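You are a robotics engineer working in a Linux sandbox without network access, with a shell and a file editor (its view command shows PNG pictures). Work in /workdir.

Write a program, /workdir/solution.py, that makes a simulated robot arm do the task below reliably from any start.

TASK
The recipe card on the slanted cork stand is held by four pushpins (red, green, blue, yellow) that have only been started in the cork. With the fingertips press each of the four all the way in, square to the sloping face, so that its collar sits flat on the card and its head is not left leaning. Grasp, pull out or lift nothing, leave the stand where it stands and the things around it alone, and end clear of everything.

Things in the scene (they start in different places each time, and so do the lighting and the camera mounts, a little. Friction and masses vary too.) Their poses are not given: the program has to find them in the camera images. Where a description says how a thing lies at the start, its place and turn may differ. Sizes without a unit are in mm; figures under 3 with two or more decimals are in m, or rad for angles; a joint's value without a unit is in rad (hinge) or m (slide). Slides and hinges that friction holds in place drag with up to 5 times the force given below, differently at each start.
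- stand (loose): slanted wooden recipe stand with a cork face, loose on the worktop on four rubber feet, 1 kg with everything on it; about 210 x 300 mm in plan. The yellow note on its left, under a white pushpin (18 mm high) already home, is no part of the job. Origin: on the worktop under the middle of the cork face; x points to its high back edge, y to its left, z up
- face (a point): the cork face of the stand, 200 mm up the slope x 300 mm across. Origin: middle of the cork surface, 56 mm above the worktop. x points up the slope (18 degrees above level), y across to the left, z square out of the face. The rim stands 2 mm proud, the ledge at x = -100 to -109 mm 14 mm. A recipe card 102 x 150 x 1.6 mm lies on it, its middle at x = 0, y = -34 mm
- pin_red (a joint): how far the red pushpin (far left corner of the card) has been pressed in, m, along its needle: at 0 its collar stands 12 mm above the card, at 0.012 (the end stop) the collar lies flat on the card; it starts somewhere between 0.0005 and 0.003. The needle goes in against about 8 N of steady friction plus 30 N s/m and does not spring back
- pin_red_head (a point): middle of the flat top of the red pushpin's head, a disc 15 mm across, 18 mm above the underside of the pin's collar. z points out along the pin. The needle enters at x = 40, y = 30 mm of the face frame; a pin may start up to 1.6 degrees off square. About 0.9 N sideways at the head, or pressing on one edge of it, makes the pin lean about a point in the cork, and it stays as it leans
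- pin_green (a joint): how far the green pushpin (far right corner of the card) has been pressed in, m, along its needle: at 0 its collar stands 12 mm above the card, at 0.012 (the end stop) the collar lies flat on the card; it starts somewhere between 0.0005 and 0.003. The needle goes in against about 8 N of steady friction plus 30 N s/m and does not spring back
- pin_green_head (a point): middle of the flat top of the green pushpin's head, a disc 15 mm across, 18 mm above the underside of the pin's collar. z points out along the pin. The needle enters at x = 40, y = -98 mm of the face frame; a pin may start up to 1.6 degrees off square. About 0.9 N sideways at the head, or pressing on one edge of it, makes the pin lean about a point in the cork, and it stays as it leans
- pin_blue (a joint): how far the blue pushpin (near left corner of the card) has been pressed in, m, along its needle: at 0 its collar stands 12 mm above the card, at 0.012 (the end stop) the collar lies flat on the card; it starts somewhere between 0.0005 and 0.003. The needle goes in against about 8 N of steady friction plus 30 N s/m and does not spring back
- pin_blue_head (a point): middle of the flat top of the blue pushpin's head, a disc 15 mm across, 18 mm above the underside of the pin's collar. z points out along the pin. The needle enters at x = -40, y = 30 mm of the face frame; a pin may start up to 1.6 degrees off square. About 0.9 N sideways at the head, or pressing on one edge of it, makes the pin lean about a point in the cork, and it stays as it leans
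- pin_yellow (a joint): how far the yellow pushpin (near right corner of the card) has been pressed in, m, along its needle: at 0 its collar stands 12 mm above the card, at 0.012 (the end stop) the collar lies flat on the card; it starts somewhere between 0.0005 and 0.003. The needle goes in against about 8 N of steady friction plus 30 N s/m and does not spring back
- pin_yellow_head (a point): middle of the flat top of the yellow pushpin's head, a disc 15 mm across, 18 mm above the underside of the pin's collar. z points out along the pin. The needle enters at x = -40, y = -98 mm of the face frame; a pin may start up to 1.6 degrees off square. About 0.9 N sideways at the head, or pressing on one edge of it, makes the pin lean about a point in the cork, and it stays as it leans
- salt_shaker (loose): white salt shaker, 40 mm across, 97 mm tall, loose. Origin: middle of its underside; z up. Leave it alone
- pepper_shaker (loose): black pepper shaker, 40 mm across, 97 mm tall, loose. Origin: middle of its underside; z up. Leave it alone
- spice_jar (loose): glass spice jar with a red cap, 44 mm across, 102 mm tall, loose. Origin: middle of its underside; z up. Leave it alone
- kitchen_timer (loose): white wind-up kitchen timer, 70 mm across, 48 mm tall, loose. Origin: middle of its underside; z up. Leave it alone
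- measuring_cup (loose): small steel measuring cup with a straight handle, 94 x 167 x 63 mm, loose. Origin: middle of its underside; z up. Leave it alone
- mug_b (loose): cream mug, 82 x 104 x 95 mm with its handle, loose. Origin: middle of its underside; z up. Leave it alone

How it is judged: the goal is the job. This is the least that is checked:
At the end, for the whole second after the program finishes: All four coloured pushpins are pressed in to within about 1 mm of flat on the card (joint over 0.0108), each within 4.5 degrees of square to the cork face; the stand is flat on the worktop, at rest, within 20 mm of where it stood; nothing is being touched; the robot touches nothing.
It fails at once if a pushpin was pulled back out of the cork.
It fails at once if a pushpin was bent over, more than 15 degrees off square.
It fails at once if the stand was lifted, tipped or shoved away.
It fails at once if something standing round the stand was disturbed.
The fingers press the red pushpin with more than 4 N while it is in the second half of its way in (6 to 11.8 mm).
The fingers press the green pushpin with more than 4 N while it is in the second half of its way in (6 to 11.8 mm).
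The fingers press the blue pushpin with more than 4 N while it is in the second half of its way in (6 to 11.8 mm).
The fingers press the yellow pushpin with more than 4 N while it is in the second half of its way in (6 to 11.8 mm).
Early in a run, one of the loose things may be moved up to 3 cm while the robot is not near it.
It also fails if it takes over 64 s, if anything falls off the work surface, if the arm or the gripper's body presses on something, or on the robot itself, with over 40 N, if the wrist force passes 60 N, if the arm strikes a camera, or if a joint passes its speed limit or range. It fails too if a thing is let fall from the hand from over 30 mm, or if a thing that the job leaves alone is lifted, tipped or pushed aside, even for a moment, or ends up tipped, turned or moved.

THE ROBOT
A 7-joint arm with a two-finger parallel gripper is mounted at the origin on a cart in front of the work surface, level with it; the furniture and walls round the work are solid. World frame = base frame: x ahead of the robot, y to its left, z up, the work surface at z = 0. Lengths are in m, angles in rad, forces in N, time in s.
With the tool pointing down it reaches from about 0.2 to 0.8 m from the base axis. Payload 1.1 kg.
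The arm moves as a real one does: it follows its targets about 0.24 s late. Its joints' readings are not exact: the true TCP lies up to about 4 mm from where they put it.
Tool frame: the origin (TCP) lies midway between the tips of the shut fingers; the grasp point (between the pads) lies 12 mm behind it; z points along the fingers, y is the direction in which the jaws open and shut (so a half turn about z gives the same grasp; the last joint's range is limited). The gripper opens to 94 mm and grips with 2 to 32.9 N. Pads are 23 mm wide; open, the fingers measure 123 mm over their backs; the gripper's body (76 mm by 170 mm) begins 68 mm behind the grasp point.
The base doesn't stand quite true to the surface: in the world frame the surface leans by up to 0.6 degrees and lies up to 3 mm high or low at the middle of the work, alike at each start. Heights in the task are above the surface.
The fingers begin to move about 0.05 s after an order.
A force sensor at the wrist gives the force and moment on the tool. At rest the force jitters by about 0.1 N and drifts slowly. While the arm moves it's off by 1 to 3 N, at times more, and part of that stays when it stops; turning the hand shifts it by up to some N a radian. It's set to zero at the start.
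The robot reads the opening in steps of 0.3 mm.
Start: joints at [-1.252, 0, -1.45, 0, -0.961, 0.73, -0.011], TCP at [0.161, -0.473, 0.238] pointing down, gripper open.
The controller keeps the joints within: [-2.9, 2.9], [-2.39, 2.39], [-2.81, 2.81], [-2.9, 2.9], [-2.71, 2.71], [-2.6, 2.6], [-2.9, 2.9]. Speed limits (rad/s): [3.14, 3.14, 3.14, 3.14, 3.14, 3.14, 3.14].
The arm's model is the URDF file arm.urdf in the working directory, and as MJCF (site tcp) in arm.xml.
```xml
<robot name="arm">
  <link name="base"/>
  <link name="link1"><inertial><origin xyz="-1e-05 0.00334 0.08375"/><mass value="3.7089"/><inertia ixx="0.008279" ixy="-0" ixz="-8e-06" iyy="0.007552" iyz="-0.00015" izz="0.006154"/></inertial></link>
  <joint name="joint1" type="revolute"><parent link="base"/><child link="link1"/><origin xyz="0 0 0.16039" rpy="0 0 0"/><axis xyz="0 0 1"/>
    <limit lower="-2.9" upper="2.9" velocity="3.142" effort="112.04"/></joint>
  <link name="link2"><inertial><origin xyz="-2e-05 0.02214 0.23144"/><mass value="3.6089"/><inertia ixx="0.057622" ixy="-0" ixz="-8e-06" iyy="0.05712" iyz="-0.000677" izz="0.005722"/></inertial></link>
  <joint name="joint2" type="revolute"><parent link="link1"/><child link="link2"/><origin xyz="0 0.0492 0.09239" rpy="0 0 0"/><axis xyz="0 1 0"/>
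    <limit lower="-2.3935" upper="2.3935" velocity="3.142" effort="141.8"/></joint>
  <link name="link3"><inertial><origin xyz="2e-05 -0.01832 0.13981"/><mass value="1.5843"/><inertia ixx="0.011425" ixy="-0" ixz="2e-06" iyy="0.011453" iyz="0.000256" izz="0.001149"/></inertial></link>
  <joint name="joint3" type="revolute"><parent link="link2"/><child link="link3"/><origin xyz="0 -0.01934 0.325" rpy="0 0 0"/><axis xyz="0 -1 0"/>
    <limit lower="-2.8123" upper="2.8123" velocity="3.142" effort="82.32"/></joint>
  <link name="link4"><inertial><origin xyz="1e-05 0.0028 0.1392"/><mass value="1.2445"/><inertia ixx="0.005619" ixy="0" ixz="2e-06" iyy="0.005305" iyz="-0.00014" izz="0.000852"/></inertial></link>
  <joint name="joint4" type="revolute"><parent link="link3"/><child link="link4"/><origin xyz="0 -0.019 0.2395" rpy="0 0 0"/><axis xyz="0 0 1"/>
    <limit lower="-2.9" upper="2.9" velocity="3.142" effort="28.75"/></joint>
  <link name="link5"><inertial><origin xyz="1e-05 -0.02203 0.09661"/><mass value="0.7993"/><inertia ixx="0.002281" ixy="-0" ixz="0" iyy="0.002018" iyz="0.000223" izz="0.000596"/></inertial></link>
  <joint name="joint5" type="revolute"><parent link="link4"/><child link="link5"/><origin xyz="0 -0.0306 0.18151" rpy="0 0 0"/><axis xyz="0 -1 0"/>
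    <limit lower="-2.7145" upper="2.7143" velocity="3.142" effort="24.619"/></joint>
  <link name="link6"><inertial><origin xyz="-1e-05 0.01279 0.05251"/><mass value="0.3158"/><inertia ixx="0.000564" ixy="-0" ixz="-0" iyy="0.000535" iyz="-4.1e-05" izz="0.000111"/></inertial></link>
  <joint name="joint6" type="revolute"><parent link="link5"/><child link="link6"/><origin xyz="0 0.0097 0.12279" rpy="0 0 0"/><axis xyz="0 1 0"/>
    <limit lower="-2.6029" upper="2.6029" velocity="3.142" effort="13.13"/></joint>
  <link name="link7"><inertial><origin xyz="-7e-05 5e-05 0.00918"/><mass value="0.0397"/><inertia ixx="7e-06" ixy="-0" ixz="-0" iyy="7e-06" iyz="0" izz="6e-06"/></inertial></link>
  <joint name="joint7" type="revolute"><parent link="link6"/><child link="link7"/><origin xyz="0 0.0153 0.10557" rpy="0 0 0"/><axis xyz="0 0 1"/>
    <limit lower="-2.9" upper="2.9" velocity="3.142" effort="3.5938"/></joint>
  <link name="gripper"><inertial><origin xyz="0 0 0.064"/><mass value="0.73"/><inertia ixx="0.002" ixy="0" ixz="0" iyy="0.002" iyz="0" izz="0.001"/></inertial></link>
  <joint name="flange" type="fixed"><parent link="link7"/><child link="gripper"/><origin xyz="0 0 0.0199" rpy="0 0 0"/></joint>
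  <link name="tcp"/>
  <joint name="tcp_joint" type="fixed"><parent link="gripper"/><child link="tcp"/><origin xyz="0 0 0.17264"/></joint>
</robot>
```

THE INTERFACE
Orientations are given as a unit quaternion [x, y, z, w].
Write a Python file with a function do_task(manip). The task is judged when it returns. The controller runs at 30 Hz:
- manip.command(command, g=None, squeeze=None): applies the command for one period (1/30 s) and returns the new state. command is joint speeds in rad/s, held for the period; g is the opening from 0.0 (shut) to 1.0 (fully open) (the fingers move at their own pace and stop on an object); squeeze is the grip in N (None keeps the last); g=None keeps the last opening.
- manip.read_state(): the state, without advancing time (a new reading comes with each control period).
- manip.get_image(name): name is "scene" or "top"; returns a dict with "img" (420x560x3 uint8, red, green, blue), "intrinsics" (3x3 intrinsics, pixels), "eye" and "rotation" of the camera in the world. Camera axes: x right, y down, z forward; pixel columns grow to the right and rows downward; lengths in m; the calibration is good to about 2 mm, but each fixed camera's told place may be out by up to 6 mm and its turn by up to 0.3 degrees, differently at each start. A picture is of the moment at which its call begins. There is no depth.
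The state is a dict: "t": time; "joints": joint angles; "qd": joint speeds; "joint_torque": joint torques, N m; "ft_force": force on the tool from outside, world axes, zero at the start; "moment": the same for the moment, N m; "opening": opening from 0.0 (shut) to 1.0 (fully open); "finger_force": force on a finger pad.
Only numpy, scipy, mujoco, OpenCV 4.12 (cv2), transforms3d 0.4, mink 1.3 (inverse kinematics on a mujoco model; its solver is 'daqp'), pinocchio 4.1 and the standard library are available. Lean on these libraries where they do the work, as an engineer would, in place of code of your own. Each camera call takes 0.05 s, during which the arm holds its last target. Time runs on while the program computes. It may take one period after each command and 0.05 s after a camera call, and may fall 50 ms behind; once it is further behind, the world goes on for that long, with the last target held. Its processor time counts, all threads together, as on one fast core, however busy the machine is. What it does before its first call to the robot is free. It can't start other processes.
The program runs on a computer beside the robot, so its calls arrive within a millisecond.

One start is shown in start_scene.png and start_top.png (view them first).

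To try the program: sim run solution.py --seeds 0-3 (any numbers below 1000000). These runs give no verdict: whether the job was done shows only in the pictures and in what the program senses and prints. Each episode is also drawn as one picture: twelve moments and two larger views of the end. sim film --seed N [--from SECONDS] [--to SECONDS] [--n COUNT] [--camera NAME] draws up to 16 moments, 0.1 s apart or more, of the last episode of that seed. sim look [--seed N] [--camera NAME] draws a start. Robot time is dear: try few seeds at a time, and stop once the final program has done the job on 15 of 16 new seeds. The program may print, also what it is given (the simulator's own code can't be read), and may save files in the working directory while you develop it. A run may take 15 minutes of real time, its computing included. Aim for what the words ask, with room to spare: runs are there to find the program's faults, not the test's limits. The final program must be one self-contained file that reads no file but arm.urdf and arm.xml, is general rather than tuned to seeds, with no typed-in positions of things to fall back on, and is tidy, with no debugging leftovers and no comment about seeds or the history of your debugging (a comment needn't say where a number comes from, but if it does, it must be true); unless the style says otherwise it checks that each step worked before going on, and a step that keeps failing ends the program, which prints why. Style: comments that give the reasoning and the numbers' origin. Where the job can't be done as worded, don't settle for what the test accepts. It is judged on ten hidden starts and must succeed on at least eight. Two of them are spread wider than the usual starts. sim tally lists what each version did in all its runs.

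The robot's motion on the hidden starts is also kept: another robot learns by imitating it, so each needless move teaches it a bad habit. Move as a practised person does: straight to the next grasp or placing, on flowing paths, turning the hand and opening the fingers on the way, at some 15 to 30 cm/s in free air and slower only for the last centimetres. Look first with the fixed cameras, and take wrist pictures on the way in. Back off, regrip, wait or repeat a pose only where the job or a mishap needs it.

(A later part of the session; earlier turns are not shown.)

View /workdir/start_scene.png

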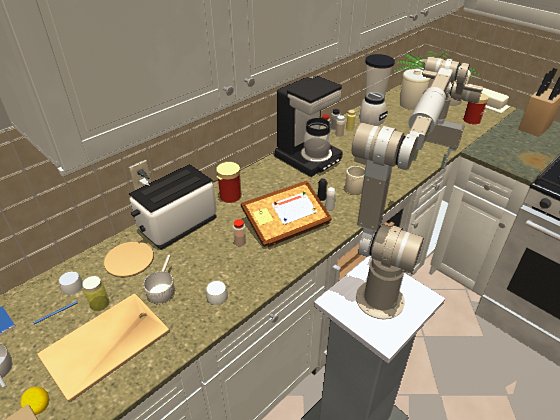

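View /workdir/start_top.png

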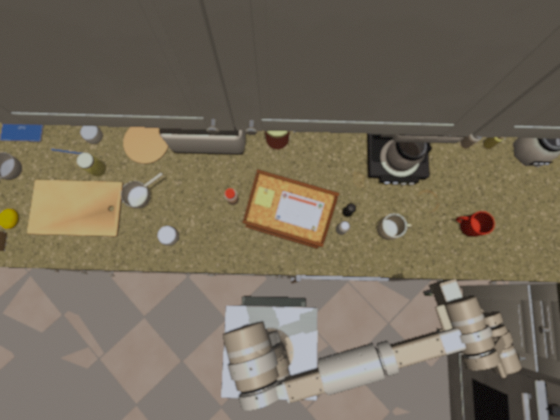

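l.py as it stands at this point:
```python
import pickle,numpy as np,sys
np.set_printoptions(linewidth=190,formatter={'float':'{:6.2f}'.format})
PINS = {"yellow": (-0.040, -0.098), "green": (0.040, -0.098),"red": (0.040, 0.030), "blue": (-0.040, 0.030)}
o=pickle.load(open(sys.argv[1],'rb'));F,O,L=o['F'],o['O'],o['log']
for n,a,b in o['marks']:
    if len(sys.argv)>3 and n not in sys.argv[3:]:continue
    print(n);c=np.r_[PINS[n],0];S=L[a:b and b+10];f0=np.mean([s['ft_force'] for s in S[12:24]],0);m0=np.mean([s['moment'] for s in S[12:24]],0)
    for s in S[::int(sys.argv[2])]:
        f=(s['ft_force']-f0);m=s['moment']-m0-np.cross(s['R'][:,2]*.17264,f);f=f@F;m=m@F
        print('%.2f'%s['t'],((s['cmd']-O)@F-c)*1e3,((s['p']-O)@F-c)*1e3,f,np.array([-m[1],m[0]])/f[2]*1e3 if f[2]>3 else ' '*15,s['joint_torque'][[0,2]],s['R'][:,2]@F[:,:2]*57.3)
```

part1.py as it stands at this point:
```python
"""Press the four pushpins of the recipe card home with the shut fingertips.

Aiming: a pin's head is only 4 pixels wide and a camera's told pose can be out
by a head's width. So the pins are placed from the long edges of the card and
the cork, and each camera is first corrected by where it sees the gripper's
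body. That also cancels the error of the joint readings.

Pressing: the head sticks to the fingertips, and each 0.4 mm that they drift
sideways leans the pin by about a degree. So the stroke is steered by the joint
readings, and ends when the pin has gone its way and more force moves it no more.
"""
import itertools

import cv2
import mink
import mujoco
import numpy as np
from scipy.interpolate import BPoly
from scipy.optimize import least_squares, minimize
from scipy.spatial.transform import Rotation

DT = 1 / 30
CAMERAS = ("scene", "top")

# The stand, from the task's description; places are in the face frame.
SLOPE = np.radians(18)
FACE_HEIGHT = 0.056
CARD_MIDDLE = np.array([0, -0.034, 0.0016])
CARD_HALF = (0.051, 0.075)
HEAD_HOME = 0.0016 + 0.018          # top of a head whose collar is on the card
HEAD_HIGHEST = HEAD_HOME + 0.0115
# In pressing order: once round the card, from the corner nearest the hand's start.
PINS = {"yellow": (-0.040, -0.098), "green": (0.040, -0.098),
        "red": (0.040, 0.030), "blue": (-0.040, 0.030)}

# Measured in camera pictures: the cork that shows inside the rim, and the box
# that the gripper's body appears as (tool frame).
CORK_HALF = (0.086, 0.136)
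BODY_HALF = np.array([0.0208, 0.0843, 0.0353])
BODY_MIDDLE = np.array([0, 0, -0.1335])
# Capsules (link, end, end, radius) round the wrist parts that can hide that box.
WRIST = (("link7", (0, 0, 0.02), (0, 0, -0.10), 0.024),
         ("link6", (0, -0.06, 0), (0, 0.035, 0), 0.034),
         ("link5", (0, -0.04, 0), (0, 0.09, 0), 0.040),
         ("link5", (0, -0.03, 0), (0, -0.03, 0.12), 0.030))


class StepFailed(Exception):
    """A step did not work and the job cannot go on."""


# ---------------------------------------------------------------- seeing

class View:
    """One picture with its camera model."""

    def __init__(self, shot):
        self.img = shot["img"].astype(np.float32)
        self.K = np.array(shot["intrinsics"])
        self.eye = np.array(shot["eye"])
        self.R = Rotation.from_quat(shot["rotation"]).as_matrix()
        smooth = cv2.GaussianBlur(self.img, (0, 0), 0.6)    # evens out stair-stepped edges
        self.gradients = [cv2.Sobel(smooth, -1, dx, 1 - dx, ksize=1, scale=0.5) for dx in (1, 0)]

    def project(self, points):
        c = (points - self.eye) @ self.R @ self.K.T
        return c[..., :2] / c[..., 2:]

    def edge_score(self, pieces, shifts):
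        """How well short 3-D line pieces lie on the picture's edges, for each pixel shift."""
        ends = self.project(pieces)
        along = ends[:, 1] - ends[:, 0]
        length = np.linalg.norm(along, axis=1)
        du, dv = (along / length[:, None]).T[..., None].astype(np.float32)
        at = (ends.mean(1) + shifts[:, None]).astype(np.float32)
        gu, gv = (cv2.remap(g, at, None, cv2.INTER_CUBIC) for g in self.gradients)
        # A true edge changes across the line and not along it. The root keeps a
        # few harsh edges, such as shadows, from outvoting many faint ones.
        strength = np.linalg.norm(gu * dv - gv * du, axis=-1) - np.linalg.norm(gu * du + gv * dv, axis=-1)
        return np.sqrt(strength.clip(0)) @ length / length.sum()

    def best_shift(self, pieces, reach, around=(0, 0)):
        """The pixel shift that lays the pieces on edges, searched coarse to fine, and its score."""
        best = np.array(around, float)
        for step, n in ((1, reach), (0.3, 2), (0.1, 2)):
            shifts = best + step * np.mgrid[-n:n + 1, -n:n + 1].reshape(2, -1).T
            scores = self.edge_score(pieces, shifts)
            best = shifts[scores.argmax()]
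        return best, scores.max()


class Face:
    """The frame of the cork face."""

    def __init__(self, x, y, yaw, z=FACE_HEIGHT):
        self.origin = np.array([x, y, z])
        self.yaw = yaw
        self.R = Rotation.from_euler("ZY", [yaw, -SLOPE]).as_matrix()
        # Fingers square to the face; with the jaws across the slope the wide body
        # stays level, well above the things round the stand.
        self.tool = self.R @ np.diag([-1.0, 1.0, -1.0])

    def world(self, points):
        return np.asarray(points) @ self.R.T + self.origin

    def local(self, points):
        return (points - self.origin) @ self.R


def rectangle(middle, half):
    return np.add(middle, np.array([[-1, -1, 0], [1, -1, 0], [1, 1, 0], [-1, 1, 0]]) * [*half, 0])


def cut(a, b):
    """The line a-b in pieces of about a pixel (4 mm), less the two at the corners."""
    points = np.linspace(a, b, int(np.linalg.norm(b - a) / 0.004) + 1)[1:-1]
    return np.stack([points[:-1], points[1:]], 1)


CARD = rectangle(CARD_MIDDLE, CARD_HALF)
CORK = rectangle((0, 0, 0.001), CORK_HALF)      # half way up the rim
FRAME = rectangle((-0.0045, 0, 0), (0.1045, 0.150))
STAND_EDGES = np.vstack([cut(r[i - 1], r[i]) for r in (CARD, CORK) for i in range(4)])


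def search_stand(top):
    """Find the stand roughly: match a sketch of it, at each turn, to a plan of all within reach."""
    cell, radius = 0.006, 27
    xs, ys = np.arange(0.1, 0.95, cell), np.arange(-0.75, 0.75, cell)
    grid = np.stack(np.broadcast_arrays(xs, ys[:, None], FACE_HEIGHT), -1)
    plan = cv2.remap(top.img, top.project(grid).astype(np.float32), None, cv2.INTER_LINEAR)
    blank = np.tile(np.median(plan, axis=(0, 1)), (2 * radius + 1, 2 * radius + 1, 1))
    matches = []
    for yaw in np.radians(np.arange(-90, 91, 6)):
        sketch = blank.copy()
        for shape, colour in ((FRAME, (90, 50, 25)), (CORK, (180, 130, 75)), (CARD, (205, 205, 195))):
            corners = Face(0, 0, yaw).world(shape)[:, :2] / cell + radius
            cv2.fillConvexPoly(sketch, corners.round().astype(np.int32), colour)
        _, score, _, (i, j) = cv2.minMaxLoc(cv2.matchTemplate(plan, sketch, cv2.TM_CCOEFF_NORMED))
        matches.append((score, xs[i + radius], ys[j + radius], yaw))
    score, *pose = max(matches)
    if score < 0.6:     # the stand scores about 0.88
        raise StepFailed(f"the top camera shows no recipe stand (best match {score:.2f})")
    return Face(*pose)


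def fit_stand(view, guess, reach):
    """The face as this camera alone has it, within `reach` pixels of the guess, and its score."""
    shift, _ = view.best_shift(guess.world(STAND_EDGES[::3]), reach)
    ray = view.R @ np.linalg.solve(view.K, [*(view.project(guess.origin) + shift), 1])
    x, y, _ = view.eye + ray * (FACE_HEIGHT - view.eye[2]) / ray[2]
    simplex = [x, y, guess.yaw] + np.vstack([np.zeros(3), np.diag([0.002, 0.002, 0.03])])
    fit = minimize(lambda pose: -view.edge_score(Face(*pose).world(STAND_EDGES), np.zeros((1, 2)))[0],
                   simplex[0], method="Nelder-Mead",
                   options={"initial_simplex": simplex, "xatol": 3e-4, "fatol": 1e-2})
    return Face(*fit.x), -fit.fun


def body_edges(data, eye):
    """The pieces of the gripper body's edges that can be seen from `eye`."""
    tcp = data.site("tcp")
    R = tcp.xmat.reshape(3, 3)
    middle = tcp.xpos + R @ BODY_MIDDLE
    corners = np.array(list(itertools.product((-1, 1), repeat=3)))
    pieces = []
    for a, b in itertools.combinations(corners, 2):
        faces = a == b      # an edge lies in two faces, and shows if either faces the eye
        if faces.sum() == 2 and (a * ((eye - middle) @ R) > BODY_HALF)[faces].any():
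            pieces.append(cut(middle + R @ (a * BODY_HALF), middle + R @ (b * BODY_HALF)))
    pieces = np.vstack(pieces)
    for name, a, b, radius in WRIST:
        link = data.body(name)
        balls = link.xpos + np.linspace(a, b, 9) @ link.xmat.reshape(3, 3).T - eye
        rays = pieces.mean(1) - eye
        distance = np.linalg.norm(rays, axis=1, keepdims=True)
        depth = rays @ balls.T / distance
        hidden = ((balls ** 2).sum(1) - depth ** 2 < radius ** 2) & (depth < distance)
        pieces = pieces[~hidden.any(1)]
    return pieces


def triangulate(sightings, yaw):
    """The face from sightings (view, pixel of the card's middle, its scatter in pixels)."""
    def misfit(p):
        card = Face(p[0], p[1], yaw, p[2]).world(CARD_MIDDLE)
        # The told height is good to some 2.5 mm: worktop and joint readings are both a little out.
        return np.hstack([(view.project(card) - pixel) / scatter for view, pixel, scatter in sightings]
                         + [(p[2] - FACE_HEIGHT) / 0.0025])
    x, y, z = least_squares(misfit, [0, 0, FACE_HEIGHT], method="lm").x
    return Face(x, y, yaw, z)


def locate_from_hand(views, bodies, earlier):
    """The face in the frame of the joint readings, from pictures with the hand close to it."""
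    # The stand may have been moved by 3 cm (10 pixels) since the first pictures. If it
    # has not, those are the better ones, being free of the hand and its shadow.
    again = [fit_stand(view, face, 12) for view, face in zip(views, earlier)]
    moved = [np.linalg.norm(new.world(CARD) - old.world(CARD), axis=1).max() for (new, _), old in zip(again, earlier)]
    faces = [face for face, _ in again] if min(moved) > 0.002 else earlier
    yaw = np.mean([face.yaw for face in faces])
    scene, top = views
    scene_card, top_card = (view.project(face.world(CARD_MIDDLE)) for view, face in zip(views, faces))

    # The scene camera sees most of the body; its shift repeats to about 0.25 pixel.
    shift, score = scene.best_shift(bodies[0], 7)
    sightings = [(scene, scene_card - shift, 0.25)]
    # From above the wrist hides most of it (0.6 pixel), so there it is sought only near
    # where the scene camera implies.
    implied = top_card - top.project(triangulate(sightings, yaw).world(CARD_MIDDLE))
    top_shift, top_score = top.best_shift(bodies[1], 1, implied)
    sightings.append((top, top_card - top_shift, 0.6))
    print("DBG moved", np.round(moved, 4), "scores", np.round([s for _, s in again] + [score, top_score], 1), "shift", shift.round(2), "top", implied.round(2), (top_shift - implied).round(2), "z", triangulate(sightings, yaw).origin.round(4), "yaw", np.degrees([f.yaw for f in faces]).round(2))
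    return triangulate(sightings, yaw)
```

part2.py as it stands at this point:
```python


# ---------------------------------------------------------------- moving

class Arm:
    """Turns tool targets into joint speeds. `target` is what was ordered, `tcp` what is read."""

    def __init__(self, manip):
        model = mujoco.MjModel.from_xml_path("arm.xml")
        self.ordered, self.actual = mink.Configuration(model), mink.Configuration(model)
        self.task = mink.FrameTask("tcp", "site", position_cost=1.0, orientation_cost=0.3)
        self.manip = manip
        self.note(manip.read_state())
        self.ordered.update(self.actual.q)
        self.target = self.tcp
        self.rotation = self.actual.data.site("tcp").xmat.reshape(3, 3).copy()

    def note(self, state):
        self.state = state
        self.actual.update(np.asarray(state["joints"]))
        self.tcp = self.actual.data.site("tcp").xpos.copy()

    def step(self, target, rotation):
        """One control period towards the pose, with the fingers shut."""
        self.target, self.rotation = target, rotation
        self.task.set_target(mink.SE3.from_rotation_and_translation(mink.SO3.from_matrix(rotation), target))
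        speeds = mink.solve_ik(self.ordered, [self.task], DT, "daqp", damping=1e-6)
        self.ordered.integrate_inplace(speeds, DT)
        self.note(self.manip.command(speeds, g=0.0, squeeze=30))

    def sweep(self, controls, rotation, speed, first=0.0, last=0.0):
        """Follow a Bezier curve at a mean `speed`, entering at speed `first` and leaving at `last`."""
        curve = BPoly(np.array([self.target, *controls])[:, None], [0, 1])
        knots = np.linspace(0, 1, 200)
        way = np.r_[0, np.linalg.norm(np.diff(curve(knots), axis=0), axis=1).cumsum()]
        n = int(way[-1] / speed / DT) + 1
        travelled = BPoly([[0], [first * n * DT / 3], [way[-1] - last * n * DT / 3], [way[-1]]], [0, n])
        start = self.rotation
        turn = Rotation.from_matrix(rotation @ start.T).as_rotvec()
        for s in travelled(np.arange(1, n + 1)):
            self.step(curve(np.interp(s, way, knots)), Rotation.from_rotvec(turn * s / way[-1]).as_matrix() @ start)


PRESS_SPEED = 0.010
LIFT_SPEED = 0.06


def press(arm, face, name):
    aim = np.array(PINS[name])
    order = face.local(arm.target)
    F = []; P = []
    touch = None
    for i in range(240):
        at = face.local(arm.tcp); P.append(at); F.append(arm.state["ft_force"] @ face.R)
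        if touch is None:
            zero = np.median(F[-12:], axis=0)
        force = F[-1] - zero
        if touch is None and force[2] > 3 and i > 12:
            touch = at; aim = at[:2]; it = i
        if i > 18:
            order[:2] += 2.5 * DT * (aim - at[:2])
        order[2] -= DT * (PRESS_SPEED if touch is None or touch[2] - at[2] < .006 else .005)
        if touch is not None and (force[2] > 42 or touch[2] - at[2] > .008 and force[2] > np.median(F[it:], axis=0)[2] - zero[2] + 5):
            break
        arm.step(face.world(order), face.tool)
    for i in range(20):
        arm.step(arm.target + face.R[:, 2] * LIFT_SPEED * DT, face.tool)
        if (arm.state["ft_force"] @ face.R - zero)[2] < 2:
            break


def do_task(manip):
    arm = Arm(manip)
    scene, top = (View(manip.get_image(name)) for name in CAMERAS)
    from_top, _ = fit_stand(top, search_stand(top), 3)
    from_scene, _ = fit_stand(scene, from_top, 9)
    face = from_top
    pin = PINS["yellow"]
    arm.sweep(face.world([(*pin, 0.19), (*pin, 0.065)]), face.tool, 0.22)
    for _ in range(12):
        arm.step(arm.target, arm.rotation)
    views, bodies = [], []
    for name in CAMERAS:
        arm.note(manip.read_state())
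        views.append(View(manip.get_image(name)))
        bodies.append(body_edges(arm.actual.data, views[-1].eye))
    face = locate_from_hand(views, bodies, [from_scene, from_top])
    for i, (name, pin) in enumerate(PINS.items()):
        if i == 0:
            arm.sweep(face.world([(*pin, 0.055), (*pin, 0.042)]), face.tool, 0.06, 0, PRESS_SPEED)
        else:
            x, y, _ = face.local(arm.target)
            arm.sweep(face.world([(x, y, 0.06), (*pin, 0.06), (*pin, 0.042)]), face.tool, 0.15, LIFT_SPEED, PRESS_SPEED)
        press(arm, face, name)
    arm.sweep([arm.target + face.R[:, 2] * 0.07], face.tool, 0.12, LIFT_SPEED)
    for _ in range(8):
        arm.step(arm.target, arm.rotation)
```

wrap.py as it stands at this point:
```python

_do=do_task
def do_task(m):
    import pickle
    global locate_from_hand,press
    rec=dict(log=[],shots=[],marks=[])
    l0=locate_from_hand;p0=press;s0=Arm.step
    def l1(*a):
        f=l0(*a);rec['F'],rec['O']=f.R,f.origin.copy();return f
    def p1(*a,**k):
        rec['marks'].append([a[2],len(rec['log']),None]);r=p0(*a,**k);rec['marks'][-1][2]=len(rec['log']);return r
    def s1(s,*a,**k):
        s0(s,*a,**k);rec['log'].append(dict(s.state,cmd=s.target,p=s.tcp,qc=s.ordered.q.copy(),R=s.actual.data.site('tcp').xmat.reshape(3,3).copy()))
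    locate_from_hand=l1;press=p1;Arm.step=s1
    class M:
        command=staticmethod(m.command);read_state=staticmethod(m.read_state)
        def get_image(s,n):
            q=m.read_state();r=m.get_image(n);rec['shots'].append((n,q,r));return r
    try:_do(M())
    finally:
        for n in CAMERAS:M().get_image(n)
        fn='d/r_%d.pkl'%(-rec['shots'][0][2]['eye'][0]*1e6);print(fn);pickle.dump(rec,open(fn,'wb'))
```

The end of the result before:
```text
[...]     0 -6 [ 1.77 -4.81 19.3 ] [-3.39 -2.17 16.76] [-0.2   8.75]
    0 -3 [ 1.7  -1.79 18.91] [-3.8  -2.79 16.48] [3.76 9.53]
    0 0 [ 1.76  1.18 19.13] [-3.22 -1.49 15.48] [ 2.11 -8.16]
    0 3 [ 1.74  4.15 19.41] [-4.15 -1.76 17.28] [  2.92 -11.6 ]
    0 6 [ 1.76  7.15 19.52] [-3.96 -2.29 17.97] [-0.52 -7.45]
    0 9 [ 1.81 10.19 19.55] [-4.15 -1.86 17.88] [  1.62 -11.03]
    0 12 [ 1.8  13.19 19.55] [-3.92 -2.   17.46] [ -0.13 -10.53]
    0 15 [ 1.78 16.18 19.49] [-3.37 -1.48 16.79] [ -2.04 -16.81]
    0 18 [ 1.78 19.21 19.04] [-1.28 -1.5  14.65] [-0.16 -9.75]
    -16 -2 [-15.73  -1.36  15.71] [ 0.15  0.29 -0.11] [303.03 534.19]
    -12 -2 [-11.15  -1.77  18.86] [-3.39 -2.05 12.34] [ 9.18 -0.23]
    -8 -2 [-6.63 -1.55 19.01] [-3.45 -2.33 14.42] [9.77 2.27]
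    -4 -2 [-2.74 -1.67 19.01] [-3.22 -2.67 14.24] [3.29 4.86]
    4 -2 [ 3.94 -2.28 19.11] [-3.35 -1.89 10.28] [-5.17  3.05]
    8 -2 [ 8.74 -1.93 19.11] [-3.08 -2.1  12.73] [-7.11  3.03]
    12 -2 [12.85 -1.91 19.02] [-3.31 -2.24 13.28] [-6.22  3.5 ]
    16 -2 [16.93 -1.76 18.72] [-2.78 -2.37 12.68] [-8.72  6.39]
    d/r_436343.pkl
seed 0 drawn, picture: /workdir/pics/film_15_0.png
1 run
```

```bash
cd /workdir; python3 - <<'E'
s=open('part1.py').read()
a=s.index('def fit_stand');b=s.index('def triangulate');c=s.index('def locate_from_hand')
s=s[:a]+'''def fit_stand(view, guess, reach, edges=STAND_EDGES, turns=(0,)):
    """The face as this camera alone has it, within `reach` pixels of the guess, and its score."""
    tries = [(*view.best_shift(Face(*guess.origin[:2], yaw).world(edges[::3]), reach), yaw)
             for yaw in np.add(guess.yaw, turns)]
    shift, _, yaw = max(tries, key=lambda found: found[1])
    ray = view.R @ np.linalg.solve(view.K, [*(view.project(guess.origin) + shift), 1])
    x, y, _ = view.eye + ray * (FACE_HEIGHT - view.eye[2]) / ray[2]
    simplex = [x, y, yaw] + np.vstack([np.zeros(3), np.diag([0.002, 0.002, 0.03])])
    fit = minimize(lambda pose: -view.edge_score(Face(*pose).world(edges), np.zeros((1, 2)))[0],
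                   simplex[0], method="Nelder-Mead",
                   options={"initial_simplex": simplex, "xatol": 3e-4, "fatol": 1e-2})
    return Face(*fit.x), -fit.fun


def refit_stand(view, data, earlier, earlier_score):
    """The face in a later picture, with the hand in it: the stand may have been moved since."""
    edges = STAND_EDGES[in_sight(earlier.world(STAND_EDGES), view.eye, data, WRIST + HAND)]
    face, score = fit_stand(view, earlier, 2, edges)
    if score < 0.8 * earlier_score:     # a move of 3 cm is up to 10 pixels
        face, score = fit_stand(view, earlier, 12, edges, np.linspace(-0.3, 0.3, 9))
    if score < 0.6 * earlier_score:
        raise StepFailed("the stand cannot be made out beside the hand")
    # If it has not moved, the earlier fit is the better one: no hand, no shadow of it.
    moved = np.linalg.norm(face.world(CARD) - earlier.world(CARD), axis=1).mean() > 0.0018
    return face if moved else earlier


def in_sight(pieces, eye, data, capsules):
    """Which of the pieces are not hidden from `eye` by the capsules, each taken as a row of balls."""
    rays = pieces.mean(1) - eye
    distance = np.linalg.norm(rays, axis=1, keepdims=True)
    hidden = np.zeros(len(pieces), bool)
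    for name, a, b, radius in capsules:
        link = data.body(name)
        balls = link.xpos + np.linspace(a, b, 9) @ link.xmat.reshape(3, 3).T - eye
        depth = rays @ balls.T / distance
        hidden |= (((balls ** 2).sum(1) - depth ** 2 < radius ** 2) & (depth < distance)).any(1)
    return ~hidden


def body_edges(data, eye):
    """The pieces of the gripper body's edges that can be seen from `eye`."""
    tcp = data.site("tcp")
    R = tcp.xmat.reshape(3, 3)
    middle = tcp.xpos + R @ BODY_MIDDLE
    corners = np.array(list(itertools.product((-1, 1), repeat=3)))
    pieces = []
    for a, b in itertools.combinations(corners, 2):
        sides = a == b      # an edge joins two sides, and shows if either faces the eye
        if sides.sum() == 2 and (a * ((eye - middle) @ R) > BODY_HALF)[sides].any():
            pieces.append(cut(middle + R @ (a * BODY_HALF), middle + R @ (b * BODY_HALF)))
    pieces = np.vstack(pieces)
    return pieces[in_sight(pieces, eye, data, WRIST)]


'''+s[b:c]+'''def first_look(manip):
    """Each camera's (face, score), taken while the arm is out of the way."""
    scene, top = (View(manip.get_image(name)) for name in CAMERAS)
    from_top = fit_stand(top, search_stand(top), 3)
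    # The errors of the two cameras can add up to some 28 mm, or 9 pixels.
    return fit_stand(scene, from_top[0], 9), from_top


def look_with_hand(arm, first):
    """The face in the frame of the joint readings, from pictures of the hand at rest above it."""
    arm.settle()
    scene, top = views = [View(arm.manip.get_image(name)) for name in CAMERAS]
    data = arm.actual.data
    faces = [refit_stand(view, data, *earlier) for view, earlier in zip(views, first)]
    yaw = np.mean([face.yaw for face in faces])
    scene_card, top_card = (view.project(face.world(CARD_MIDDLE)) for view, face in zip(views, faces))

    # The scene camera sees most of the body; its shift repeats to about 0.25 pixel.
    shift, score = scene.best_shift(body_edges(data, scene.eye), 7)
    if score < 4:       # a true fit scores over 5
        raise StepFailed(f"the scene camera does not show the hand (score {score:.1f})")
    sightings = [(scene, scene_card - shift, 0.25)]
    # From above the wrist hides most of the body, and the shift repeats only to about
    # 0.6 pixel. So it is sought only close to what the scene camera implies.
    implied = top_card - top.project(triangulate(sightings, yaw).world(CARD_MIDDLE))
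    if np.linalg.norm(implied) > 7 or abs(faces[0].yaw - faces[1].yaw) > np.radians(3):
        raise StepFailed("the two cameras disagree about where the stand is")
    shift, _ = top.best_shift(body_edges(data, top.eye), 1, implied)
    return triangulate(sightings + [(top, top_card - shift, 0.6)], yaw)
'''
s=s.replace('''# Capsules (link, end, end, radius) round the wrist parts that can hide that box.''','''# Capsules (link, end, end, radius) round the parts that get in the cameras' way.''')
s=s.replace('''0.12), 0.030))
''','''0.12), 0.030))
HAND = (("gripper", (0, -0.07, 0.04), (0, 0.07, 0.04), 0.048),
        ("gripper", (0, 0, 0.07), (0, 0, 0.17), 0.025))

# The shut fingertips form a shallow hollow, which bears evenly on a head only when
# centred on it. Touching heads from both sides showed that this takes the TCP
# 2.3 mm to the right of where the cameras put the pin.
TIP_OFFSET = np.array([0, -0.0023])
SQUEEZE = 30                # N; the grip at which that offset was measured

# Heights of the fingertips above the face.
TRAVEL_HEIGHT = HEAD_HIGHEST + 0.027    # clear even of a stand that was moved 3 cm
STROKE_START = HEAD_HIGHEST + 0.007     # room for an error in height, and to settle

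PRESS_SPEED = 0.012
SEAT_SPEED = 0.006          # the arm is late and stiff (9 N/mm), so meet the end stop gently
LIFT_SPEED = 0.06
TOUCH_FORCE = 2.5           # N; well over the sensor's jitter, well under the needle's 8 N
SEAT_FORCE = 4.0            # N over the needle's own drag: the collar is on the card
MOST_FORCE = 48.0           # N; over five times the needle's 8 N, under the wrist's 60 N

# The arm's response, from logged moves: about 0.1 s of dead time, then a lag of about
# 0.15 s; under a pin's load the fingertips give way up the slope.
LEAD = 0.11                 # s; orders run ahead by most of that lag
STEERING_GAIN = 4.0         # 1/s; about half the inverse of the delay that is left
GIVE = 0.00013              # m/N
''')
open('part1.py','w').write(s)
E
cat > part2.py <<'E'


# ---------------------------------------------------------------- moving

class Arm:
    """Turns tool poses into joint speeds. `target` is what was ordered, `tcp` what is read."""

    def __init__(self, manip):
        model = mujoco.MjModel.from_xml_path("arm.xml")
        self.ordered, self.actual = mink.Configuration(model), mink.Configuration(model)
        self.task = mink.FrameTask("tcp", "site", position_cost=1.0, orientation_cost=0.3)
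        self.manip = manip
        self.note(manip.read_state())
        self.ordered.update(self.actual.q)
        self.speeds = np.zeros(model.nv)
        self.target = self.tcp
        self.rotation = self.actual.data.site("tcp").xmat.reshape(3, 3).copy()

    def note(self, state):
        self.state = state
        self.actual.update(np.asarray(state["joints"]))
        self.tcp = self.actual.data.site("tcp").xpos.copy()

    def step(self, target, rotation):
        """One control period towards the pose, with the fingers shut."""
        self.target, self.rotation = target, rotation
        self.task.set_target(mink.SE3.from_rotation_and_translation(mink.SO3.from_matrix(rotation), target))
        speeds = mink.solve_ik(self.ordered, [self.task], DT, "daqp", damping=1e-6)
        self.ordered.integrate_inplace(speeds, DT)
        command = speeds + LEAD * (speeds - self.speeds) / DT
        self.speeds = speeds
        self.note(self.manip.command(command, g=0.0, squeeze=SQUEEZE))

    def sweep(self, controls, rotation, speed, first=0.0, last=0.0):
        """Follow a Bezier curve at a mean `speed`, entering at speed `first` and leaving at `last`."""
        curve = BPoly(np.array([self.target, *controls])[:, None], [0, 1])
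        knots = np.linspace(0, 1, 400)
        way = np.r_[0, np.linalg.norm(np.diff(curve(knots), axis=0), axis=1).cumsum()]
        length = way[-1]
        n = int(length / speed / DT) + 1
        a, b = first * n * DT / 5, last * n * DT / 5     # quintic: no acceleration at the ends
        travelled = BPoly(np.c_[[0, a, 2 * a, length - 2 * b, length - b, length]], [0, n])
        start = self.rotation
        turn = Rotation.from_matrix(rotation @ start.T).as_rotvec()
        for s in travelled(np.arange(1, n + 1)):
            self.step(curve(np.interp(s, way, knots)), Rotation.from_rotvec(turn * s / length).as_matrix() @ start)

    def settle(self):
        """Let the arm catch up with its target."""
        for _ in range(20):
            self.step(self.target, self.rotation)
            if np.abs(self.state["qd"]).max() < 0.02:
                break


def press(arm, face, name):
    """Press the pin below the fingertips home. False if the fingertips meet no pin."""
    order = face.local(arm.target)
    line = order[:2].copy()     # where on the face the stroke should run
    free, drags = [], []        # force readings before the touch, and while the needle slides
    touch, speed, load, seated = None, PRESS_SPEED, 0.0, 0
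    for tick in range(int(8 / DT)):
        at = face.local(arm.tcp)
        reading = arm.state["ft_force"] @ face.R[:, 2]
        if touch is None:
            free.append(reading)
        force = reading - np.median(free[-12:])     # every move shifts the sensor's zero

        if touch is None:
            if force > TOUCH_FORCE and at[2] < STROKE_START - 0.002:
                # From here on the head goes where the fingertips go: keep to this line.
                touch, line = at[2], at[:2]
            elif at[2] < HEAD_HOME + 0.003:
                return False
        else:
            depth = touch - at[2]
            if force > MOST_FORCE:
                raise StepFailed(f"the {name} pin jams {depth * 1000:.1f} mm in, at {force:.0f} N")
            if depth > 0.015:
                raise StepFailed(f"the fingertips slipped off the {name} pin")
            # A pin has 9 to 11.5 mm to go, so before 7.5 mm all the force is drag.
            if depth < 0.0075:
                drags.append(force)
            elif seated or force > np.median(drags[-10:]) + SEAT_FORCE:
                seated += 1
            if seated:
                # Let go once the head is back on its line to about a degree.
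                drift = np.linalg.norm(at[:2] - line)
                if drift < 0.0005 or (seated > 1 / DT and drift < 0.0012):
                    return True
                if seated > 2 / DT:
                    raise StepFailed(f"the {name} pin's head was dragged {drift * 1000:.1f} mm aside")
                speed = 0.0
            else:
                load += 0.3 * (force - load)    # smoothed, to keep the jitter out of the orders
                if depth > 0.007 or force > MOST_FORCE / 2:
                    speed = max(SEAT_SPEED, speed - 0.001)

        # Joint friction bends an unsteered stroke by some 2 mm. In the first 0.3 s
        # the arm is merely late, which needs no correcting.
        if tick > 0.3 / DT:
            order[:2] += STEERING_GAIN * DT * (line - at[:2])
        order[2] -= speed * DT
        arm.step(face.world(order - [GIVE * load, 0, 0]), face.tool)
    raise StepFailed(f"the {name} pin did not reach its stop in time")


def lift_off(arm, face):
    """Back straight off the head, so that the next move cannot drag it sideways."""
    normal = face.R[:, 2]
    start = arm.tcp
    for tick in range(1, 20):
        arm.step(arm.target + normal * LIFT_SPEED * min(1, tick / 4) * DT, face.tool)
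        if (arm.tcp - start) @ normal > 0.001:
            break


def hop(arm, face, place, height, last=0.0):
    """Carry a lift on in one arch, to come down square above `place`."""
    here = face.local(arm.target)[:2]
    top = height + 0.025
    arm.sweep(face.world([(*here, top), (*place, top), (*place, height)]), face.tool, 0.14, LIFT_SPEED, last)


def aim_and_descend(arm, face, first, place):
    """Look from the travel height, then come down to the start of the stroke. Returns the face."""
    try:
        face = look_with_hand(arm, first)
    except StepFailed as why:
        print(f"Looking again from over the card: {why}.")
        arm.sweep(face.world([(*CARD_MIDDLE[:2], TRAVEL_HEIGHT + 0.02)]), face.tool, 0.12)
        face = look_with_hand(arm, first)
    controls = face.world([(*place, STROKE_START + 0.012), (*place, STROKE_START)])
    arm.sweep(controls, face.tool, 0.05, last=PRESS_SPEED)
    return face


def press_all(arm):
    first = first_look(arm.manip)
    face, _ = first[1]
    places = np.array(list(PINS.values())) + TIP_OFFSET
    # Stay high over the things on the worktop (up to 102 mm), then curve down square to the face.
    arm.sweep(face.world([(*places[0], 0.19), (*places[0], TRAVEL_HEIGHT)]), face.tool, 0.20)
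    face = aim_and_descend(arm, face, first, places[0])
    try:
        for i, (name, place) in enumerate(zip(PINS, places)):
            if i:
                lift_off(arm, face)
                hop(arm, face, place, STROKE_START, PRESS_SPEED)
            if not press(arm, face, name):
                print(f"Missed the {name} pin; looking again.")
                lift_off(arm, face)
                hop(arm, face, place, TRAVEL_HEIGHT)
                face = aim_and_descend(arm, face, first, place)
                if not press(arm, face, name):
                    raise StepFailed(f"the fingertips twice met no {name} pin")
    finally:    # done or not, end clear of everything
        lift_off(arm, face)
        arm.sweep([arm.target + 0.07 * face.R[:, 2]], face.tool, 0.12, LIFT_SPEED)
        arm.settle()


def do_task(manip):
    try:
        press_all(Arm(manip))
        print("All four pins are pressed home.")
    except StepFailed as why:
        print(f"Stopped: {why}.")
E
python3 - <<'E'
s=open('part2.py').read()
s=s.replace("hop(arm, face, place, TRAVEL_HEIGHT)","arm.sweep(face.world([(*place, TRAVEL_HEIGHT)]), face.tool, 0.08, LIFT_SPEED)").replace("hop(arm, face, place, STROKE_START, PRESS_SPEED)","hop(arm, face, place)").replace("place, height, last=0.0)","place)")
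s=s.replace("""    top = height + 0.025
    arm.sweep(face.world([(*here, top), (*place, top), (*place, height)]), face.tool, 0.14, LIFT_SPEED, last)""","""    top = STROKE_START + 0.025
    controls = face.world([(*here, top), (*place, top), (*place, STROKE_START)])
    arm.sweep(controls, face.tool, 0.14, LIFT_SPEED, PRESS_SPEED)""")
open('part2.py','w').write(s)
s=open('wrap.py').read().replace('locate_from_hand','look_with_hand').replace("    class M:","""    global refit_stand,fit_stand
    r0=refit_stand;f0=fit_stand;b0=View.best_shift
    def f1(v,g,*a):
        f,s=f0(v,g,*a);rec.setdefault('fits',[]).append((round(s,1),round(np.linalg.norm(f.world(CARD)-g.world(CARD),axis=1).mean()*1e3,1)));return f,s
    def b1(*a):
        r=b0(*a);rec.setdefault('bs',[]).append(r);return r
    fit_stand=f1;View.best_shift=b1
    class M:""")
open('wrap.py','w').write(s)
E
cat > s.py <<'E'
import pickle,numpy as np,sys
np.set_printoptions(linewidth=190,formatter={'float':'{:5.2f}'.format})
PINS = {"yellow": (-0.040, -0.098), "green": (0.040, -0.098),"red": (0.040, 0.030), "blue": (-0.040, 0.030)}
for fn in sys.argv[1:]:
  o=pickle.load(open(fn,'rb'));F,O,L=o['F'],o['O'],o['log']
  print(fn,O*1e3,'yaw %.0f'%np.degrees(np.arctan2(F[1,0],F[0,0])),' '.join('%.1f/%.1f'%f for f in o['fits']),'hand',np.hstack(o['bs'][-2]),np.hstack(o['bs'][-1]));B=[]
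  for n,a,b in o['marks']:
    S=L[a:b and b+14];P=np.array([((s['p']-O)@F-np.r_[PINS[n],0]+[0,.0023,0])*1e3 for s in S]);f=np.array([s['ft_force']@F for s in S]);f-=np.median(f[6:16],0)
    c=np.where(f[:,2]>2.5)[0];c=c[c>8];i,j=c[0],c[-1];d=P[i-1:j+1,:2]-P[i-1:i+1,:2].mean(0);B.append(P[:,2].min()+.03*(f[:,2].max()-18))
    print('  %6s free %.1fs press %.1fs touch'%(n,i/30,(j-i)/30),P[i],'bottom %.2f travel %.1f'%(B[-1],P[i,2]-B[-1]),'drift',d[-1],'max %.2f'%np.linalg.norm(d,axis=1).max(),'f',np.median(f[i:j],0),'peak %.0f'%f[:,2].max())
  if len(B)==4:print('   twist %.2f'%(B[0]-B[1]+B[2]-B[3]))
E
cat > go.sh <<'E'
cat part1.py part2.py > solution.py; cat solution.py wrap.py > dev.py; sim run dev.py --seeds $1 > out; grep -v 'drawn\|d/r_\|printed' out | sed 's/peaks.*limit)//'; python3 s.py $(grep -o 'd/r_.*' out)
E
sh go.sh 0-2;python3 l.py d/r_440939.pkl 3 green red
```

```text
seed 0: ran (19.3 s, 0.13 s of it while the program computed)
  : {'wrist_N': 22.67, 'joint_speed': 0.33}
    All four pins are pressed home.
seed 1: ran (18.28 s, 0.12 s of it while the program computed)
  : {'wrist_N': 30.67, 'joint_speed': 0.32}
    All four pins are pressed home.
seed 2: ran (19.05 s, 0.12 s of it while the program computed)
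  : {'wrist_N': 21.51, 'joint_speed': 0.31}
    All four pins are pressed home.
3 run
d/r_436343.pkl [492.28 -20.09 53.59] yaw -19 5.6/3.7 7.4/15.9 7.0/0.4 5.6/0.8 hand [ 1.90  0.90  6.13] [-0.34 -1.36  5.39]
  yellow free 0.8s press 1.4s touch [ 0.02 -0.16 30.44] bottom 19.56 travel 10.9 drift [ 0.26 -0.01] max 1.19 f [ 0.04 -0.44 12.24] peak 19
   green free 1.1s press 1.3s touch [ 0.14  0.24 28.57] bottom 18.45 travel 10.1 drift [ 0.01 -0.03] max 0.15 f [ 0.11 -0.12 12.11] peak 20
     red free 1.0s press 2.4s touch [-0.90  0.29 28.99] bottom 18.83 travel 10.2 drift [ 0.16  0.34] max 0.69 f [-0.57 -2.57 16.13] peak 22
    blue free 0.8s press 1.9s touch [-0.35  0.52 30.11] bottom 19.94 travel 10.2 drift [ 0.17  0.27] max 0.98 f [-0.34 -2.19 12.29] peak 23
   twist 0.01
d/r_420150.pkl [491.98 155.04 53.50] yaw 19 5.9/2.4 8.7/5.9 8.8/0.4 5.9/0.8 hand [-1.10 -0.10  6.89] [-2.50  1.57  5.08]
  yellow free 0.6s press 1.6s touch [ 0.11 -0.36 32.36] bottom 20.67 travel 11.7 drift [-0.05 -0.35] max 0.60 f [-0.06  2.86 12.32] peak 20
   green free 1.1s press 1.5s touch [ 2.26 -0.76 29.51] bottom 19.93 travel 9.6 drift [-0.60  0.26] max 1.36 f [-0.30  1.43 12.38] peak 30
     red free 0.6s press 1.6s touch [ 0.21 -0.17 32.51] bottom 21.01 travel 11.5 drift [-0.02  0.15] max 1.26 f [-0.09 -0.27 12.38] peak 20
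    blue free 0.7s press 1.4s touch [-0.02  0.27 32.23] bottom 21.72 travel 10.5 drift [ 0.07 -0.07] max 0.90 f [-0.36 -0.47 11.95] peak 20
   twist 0.03
d/r_440939.pkl [495.56 -15.87 55.17] yaw -12 5.8/2.8 8.1/17.2 8.0/0.7 5.8/1.1 hand [-1.20  2.10  7.03] [-0.25 -1.51  5.86]
  yellow free 1.0s press 1.2s touch [-0.03 -0.24 27.62] bottom 18.05 travel 9.6 drift [ 0.28 -0.24] max 0.97 f [-0.41  0.41 11.93] peak 19
   green free 1.1s press 1.6s touch [ 0.47 -0.17 28.67] bottom 16.99 travel 11.7 drift [-0.36 -0.12] max 0.48 f [-0.43 -0.79 12.20] peak 19
     red free 1.0s press 2.3s touch [-0.90  0.61 29.11] bottom 17.35 travel 11.8 drift [ 0.17 -0.06] max 1.38 f [-1.01 -0.75 12.91] peak 21
    blue free 0.8s press 1.5s touch [-0.35  0.64 30.04] bottom 18.55 travel 11.5 drift [-0.13  0.15] max 0.91 f [ 0.04 -2.42 12.38] peak 21
   twist -0.14
green
6.52 [  0.00  -2.30  37.70] [ -3.30  -4.51  42.45] [  0.50  -0.74  -0.73]                 [  9.32  21.29] [ -0.02   0.05]
6.62 [ -0.00  -2.30  36.50] [ -2.36  -3.47  39.29] [ -0.41  -0.73  -0.80]                 [  8.85  22.40] [ -0.12   0.09]
6.72 [  0.00  -2.30  35.30] [ -1.17  -2.46  38.20] [  0.29   0.39  -1.13]                 [  8.63  22.07] [ -0.07   0.13]
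6.82 [  0.00  -2.30  34.10] [ -0.10  -2.17  37.00] [  0.98   0.43  -0.27]                 [  8.52  22.00] [  0.03   0.09]
6.92 [ -0.03  -2.33  32.90] [  0.32  -2.21  35.56] [  0.15  -0.09   0.22]                 [  8.52  22.11] [  0.06   0.04]
7.02 [ -0.19  -2.38  31.70] [  0.61  -2.18  34.20] [  0.20   0.04  -0.17]                 [  8.56  21.46] [  0.08   0.03]
7.12 [ -0.49  -2.42  30.50] [  1.02  -2.27  33.11] [  0.29   0.10  -0.16]                 [  8.54  20.12] [  0.12   0.01]
7.22 [ -0.97  -2.42  29.30] [  1.56  -2.35  32.29] [ -0.25   0.14  -0.04]                 [  8.45  17.77] [  0.20   0.00]
7.32 [ -1.67  -2.39  28.10] [  2.22  -2.42  31.71] [ -0.83  -0.36   0.00]                 [  8.41  14.10] [  0.30  -0.00]
7.42 [ -2.67  -2.34  26.90] [  3.05  -2.47  31.40] [ -0.13  -0.07  -0.26]                 [  8.42   8.68] [  0.43  -0.01]
7.52 [ -3.91  -2.26  25.70] [  2.32  -2.49  30.20] [  0.32   0.37  -0.51]                 [  8.56   8.89] [  0.46  -0.02]
7.62 [ -4.40  -2.21  24.50] [  0.45  -2.49  28.37] [  0.26  -1.01  12.11] [ -5.57  -0.65] [  8.80   6.34] [  0.39  -0.02]
7.72 [ -5.42  -2.20  23.30] [  0.48  -2.50  27.89] [ -0.54  -0.79  11.60] [ -0.02  -3.39] [  8.81   4.91] [  0.46  -0.03]
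7.82 [ -5.75  -2.19  22.10] [  0.43  -2.52  27.02] [ -0.18  -0.66  12.04] [  3.28  -4.19] [  8.81   5.24] [  0.57  -0.03]
7.92 [ -5.87  -2.16  20.90] [  0.44  -2.53  26.40] [ -0.12  -0.83  11.81] [  0.90  -1.58] [  8.92   5.28] [  0.65  -0.03]
8.02 [ -5.92  -2.14  19.70] [  0.46  -2.55  25.74] [ -0.03  -0.70  12.29] [ -4.17  -2.70] [  9.07   5.25] [  0.69  -0.04]
8.12 [ -5.97  -2.10  18.50] [  0.45  -2.57  24.53] [  0.32  -0.35  12.54] [ -6.54  -5.73] [  9.23   5.19] [  0.70  -0.04]
8.22 [ -5.98  -2.06  17.30] [  0.45  -2.59  23.32] [ -0.18  -0.61  12.09] [  0.86  -1.78] [  9.46   5.17] [  0.71  -0.04]
8.32 [ -5.96  -2.01  16.10] [  0.46  -2.61  22.11] [ -0.11  -0.26  11.98] [ -0.02  -4.91] [  9.74   5.16] [  0.71  -0.04]
8.42 [ -5.94  -1.95  14.93] [  0.46  -2.63  20.90] [  0.29  -0.45  11.93] [ -5.95  -1.02] [ 10.00   5.14] [  0.70  -0.04]
8.52 [ -5.91  -1.88  14.03] [  0.46  -2.65  19.71] [  0.29  -0.49  12.01] [ -5.27   1.38] [ 10.35   5.16] [  0.70  -0.04]
8.62 [ -5.88  -1.81  13.40] [  0.46  -2.66  18.71] [ -0.12  -0.41  11.45] [  0.48   2.56] [ 10.65   5.21] [  0.70  -0.04]
8.72 [ -5.88  -1.73  12.80] [  0.47  -2.67  17.97] [  0.09  -0.15  11.42] [ -2.77   0.73] [ 11.01   5.21] [  0.69  -0.04]
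8.82 [ -5.86  -1.66  12.20] [  0.47  -2.60  17.35] [  0.31  -1.33  11.62] [ -6.75   2.81] [  8.91   5.21] [  0.69  -0.08]
8.92 [ -6.08  -1.61  11.60] [  0.52  -2.60  17.01] [ -0.64  -1.38  17.41] [ -4.43  -1.13] [  9.32   4.87] [  0.69  -0.10]
9.02 [ -6.08  -1.61  14.60] [  0.53  -2.60  16.96] [ -0.91  -1.40  18.75] [ -5.10  -1.65] [  9.32   4.45] [  0.68  -0.11]
9.12 [ -6.08  -1.61  20.60] [  0.54  -2.60  16.98] [ -0.72  -1.32  17.93] [ -6.63  -1.79] [  9.15   5.98] [  0.69  -0.11]
9.22 [ -6.08  -1.61  26.60] [ -0.96  -2.48  18.32] [  0.50  -0.22  -2.08]                 [  8.90   9.80] [  0.53  -0.10]
red
10.32 [  0.00  -2.30  37.70] [ -2.32  -3.38  41.55] [  0.10   0.10  -1.03]                 [  7.17  22.35] [ -0.16  -0.01]
10.42 [  0.00  -2.30  36.50] [ -1.25  -2.67  39.04] [ -0.36  -0.19   0.18]                 [  7.88  22.28] [ -0.09  -0.02]
10.52 [  0.00  -2.30  35.30] [ -0.21  -2.31  37.78] [ -0.11   0.30  -0.28]                 [  6.86  22.01] [  0.01  -0.00]
10.62 [  0.00  -2.30  34.10] [  0.31  -2.02  36.58] [ -0.06   0.13  -0.37]                 [  6.03  22.02] [  0.06   0.02]
10.72 [ -0.16  -2.44  32.90] [  0.61  -1.79  35.37] [  0.12   0.73  -0.09]                 [  4.95  21.42] [  0.08   0.03]
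10.82 [ -0.45  -2.68  31.70] [  0.99  -1.54  34.37] [  0.16  -0.16   0.04]                 [  3.39  19.91] [  0.13   0.05]
10.92 [ -0.91  -3.02  30.50] [  1.51  -1.27  33.64] [ -0.01  -0.10   0.24]                 [  1.30  17.33] [  0.21   0.08]
11.02 [ -1.60  -3.46  29.30] [  2.18  -0.99  33.17] [ -0.12  -0.16   0.01]                 [ -1.41  13.33] [  0.31   0.12]
11.12 [ -2.58  -4.03  28.10] [  3.02  -0.69  32.97] [ -0.22   0.11   0.45]                 [ -4.76   8.32] [  0.46   0.17]
11.22 [ -3.71  -4.68  26.90] [  1.55  -0.88  31.35] [  0.21   0.27   0.74]                 [ -8.73   9.02] [  0.41   0.17]
11.32 [ -3.90  -5.16  25.70] [ -0.90  -1.69  29.11] [  0.05  -0.71   8.86] [  8.95  -8.18] [ -9.62   8.53] [  0.28   0.13]
11.42 [ -4.70  -5.00  24.50] [ -0.70  -2.78  28.80] [ -1.04  -0.34  12.22] [ -2.73  -5.89] [ -8.60   5.56] [  0.30   0.10]
11.52 [ -5.36  -4.54  23.30] [ -0.54  -2.82  28.15] [ -0.71  -0.79  11.86] [ -0.68  -3.57] [ -7.74   5.59] [  0.40   0.13]
11.62 [ -5.64  -4.10  22.10] [ -0.59  -2.74  27.41] [ -0.57  -0.86  11.67] [  1.61 -10.76] [ -5.87   5.73] [  0.49   0.16]
11.72 [ -5.82  -3.67  20.90] [ -0.58  -2.78  26.73] [ -0.64  -0.14  12.38] [ -3.22  -8.80] [ -4.47   5.70] [  0.54   0.15]
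11.82 [ -6.01  -3.24  19.70] [ -0.62  -2.77  25.50] [ -0.28  -0.45  12.63] [ -6.71  -3.03] [ -2.98   5.56] [  0.55   0.14]
11.92 [ -6.14  -2.81  18.50] [ -0.65  -2.76  24.25] [ -0.51  -0.07  12.54] [ -3.27  -6.53] [ -1.60   5.52] [  0.56   0.13]
12.02 [ -6.27  -2.38  17.30] [ -0.68  -2.73  23.02] [ -0.71  -0.13  12.36] [ -0.81  -4.37] [ -0.29   5.54] [  0.56   0.12]
12.12 [ -6.32  -1.97  16.10] [ -0.71  -2.69  21.78] [ -0.67   0.02  11.74] [ -1.75  -4.82] [  0.98   5.53] [  0.56   0.11]
12.22 [ -6.35  -1.58  15.10] [ -0.74  -2.65  20.54] [ -0.27   0.04  12.11] [ -8.75  -3.53] [  2.11   5.58] [  0.55   0.10]
12.32 [ -6.42  -1.20  14.40] [ -0.76  -2.60  19.42] [ -0.65   0.23  12.20] [ -3.60  -3.52] [  3.36   5.60] [  0.54   0.09]
12.42 [ -6.48  -0.84  13.80] [ -0.78  -2.58  18.56] [ -0.82   0.46  12.33] [ -1.46  -5.01] [  4.61   5.64] [  0.53   0.08]
12.52 [ -6.52  -0.49  13.20] [ -0.80  -2.57  17.89] [ -0.67   0.01  11.81] [ -5.30   4.11] [  5.76   5.67] [  0.53   0.08]
12.62 [ -6.63  -0.13  12.60] [ -0.76  -2.63  17.41] [ -1.39  -0.20  17.22] [ -2.75   0.33] [  6.95   5.67] [  0.52   0.06]
12.72 [ -6.69   0.26  12.60] [ -0.63  -2.77  17.29] [ -1.78  -0.30  20.25] [ -2.54  -1.22] [  8.35   5.45] [  0.53   0.03]
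12.82 [ -6.82   0.71  12.60] [ -0.50  -2.86  17.27] [ -2.02  -0.07  20.39] [ -0.95  -2.12] [ 10.05   5.49] [  0.55   0.02]
12.92 [ -6.98   1.16  12.60] [ -0.51  -2.78  17.27] [ -1.95  -1.69  19.90] [  1.18  -3.21] [  8.54   5.46] [  0.56  -0.03]
13.02 [ -7.13   1.59  12.60] [ -0.52  -2.72  17.27] [ -1.63  -2.78  19.71] [ -1.06  -3.75] [  9.15   5.33] [  0.58  -0.08]
13.12 [ -7.29   1.99  12.60] [ -0.52  -2.64  17.28] [ -1.52  -3.35  19.52] [ -1.15  -5.29] [  9.59   5.13] [  0.59  -0.12]
13.22 [ -7.43   2.35  12.60] [ -0.53  -2.41  17.32] [ -1.50  -3.76  19.57] [ -0.23  -4.35] [  9.70   5.00] [  0.60  -0.13]
13.32 [ -7.58   2.60  12.60] [ -0.55  -2.20  17.35] [ -1.16  -3.87  19.52] [ -1.12  -8.24] [  9.89   4.79] [  0.61  -0.15]
13.42 [ -7.72   2.78  12.60] [ -0.56  -2.05  17.38] [ -1.17  -4.46  19.38] [  0.60  -5.80] [ 10.09   4.54] [  0.62  -0.16]
13.52 [ -7.72   2.78  15.60] [ -0.56  -1.93  17.40] [ -1.02  -4.58  19.25] [  0.41  -7.18] [ 10.22   4.64] [  0.63  -0.17]
13.62 [ -7.72   2.78  21.60] [ -0.58  -1.73  17.44] [ -0.42  -5.18  18.52] [ -1.75  -6.98] [ 10.71   6.18] [  0.64  -0.17]
13.72 [ -7.72   2.78  27.60] [ -1.67  -1.38  18.88] [  0.28  -0.66  -0.39]                 [  9.49   9.59] [  0.55  -0.17]
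```

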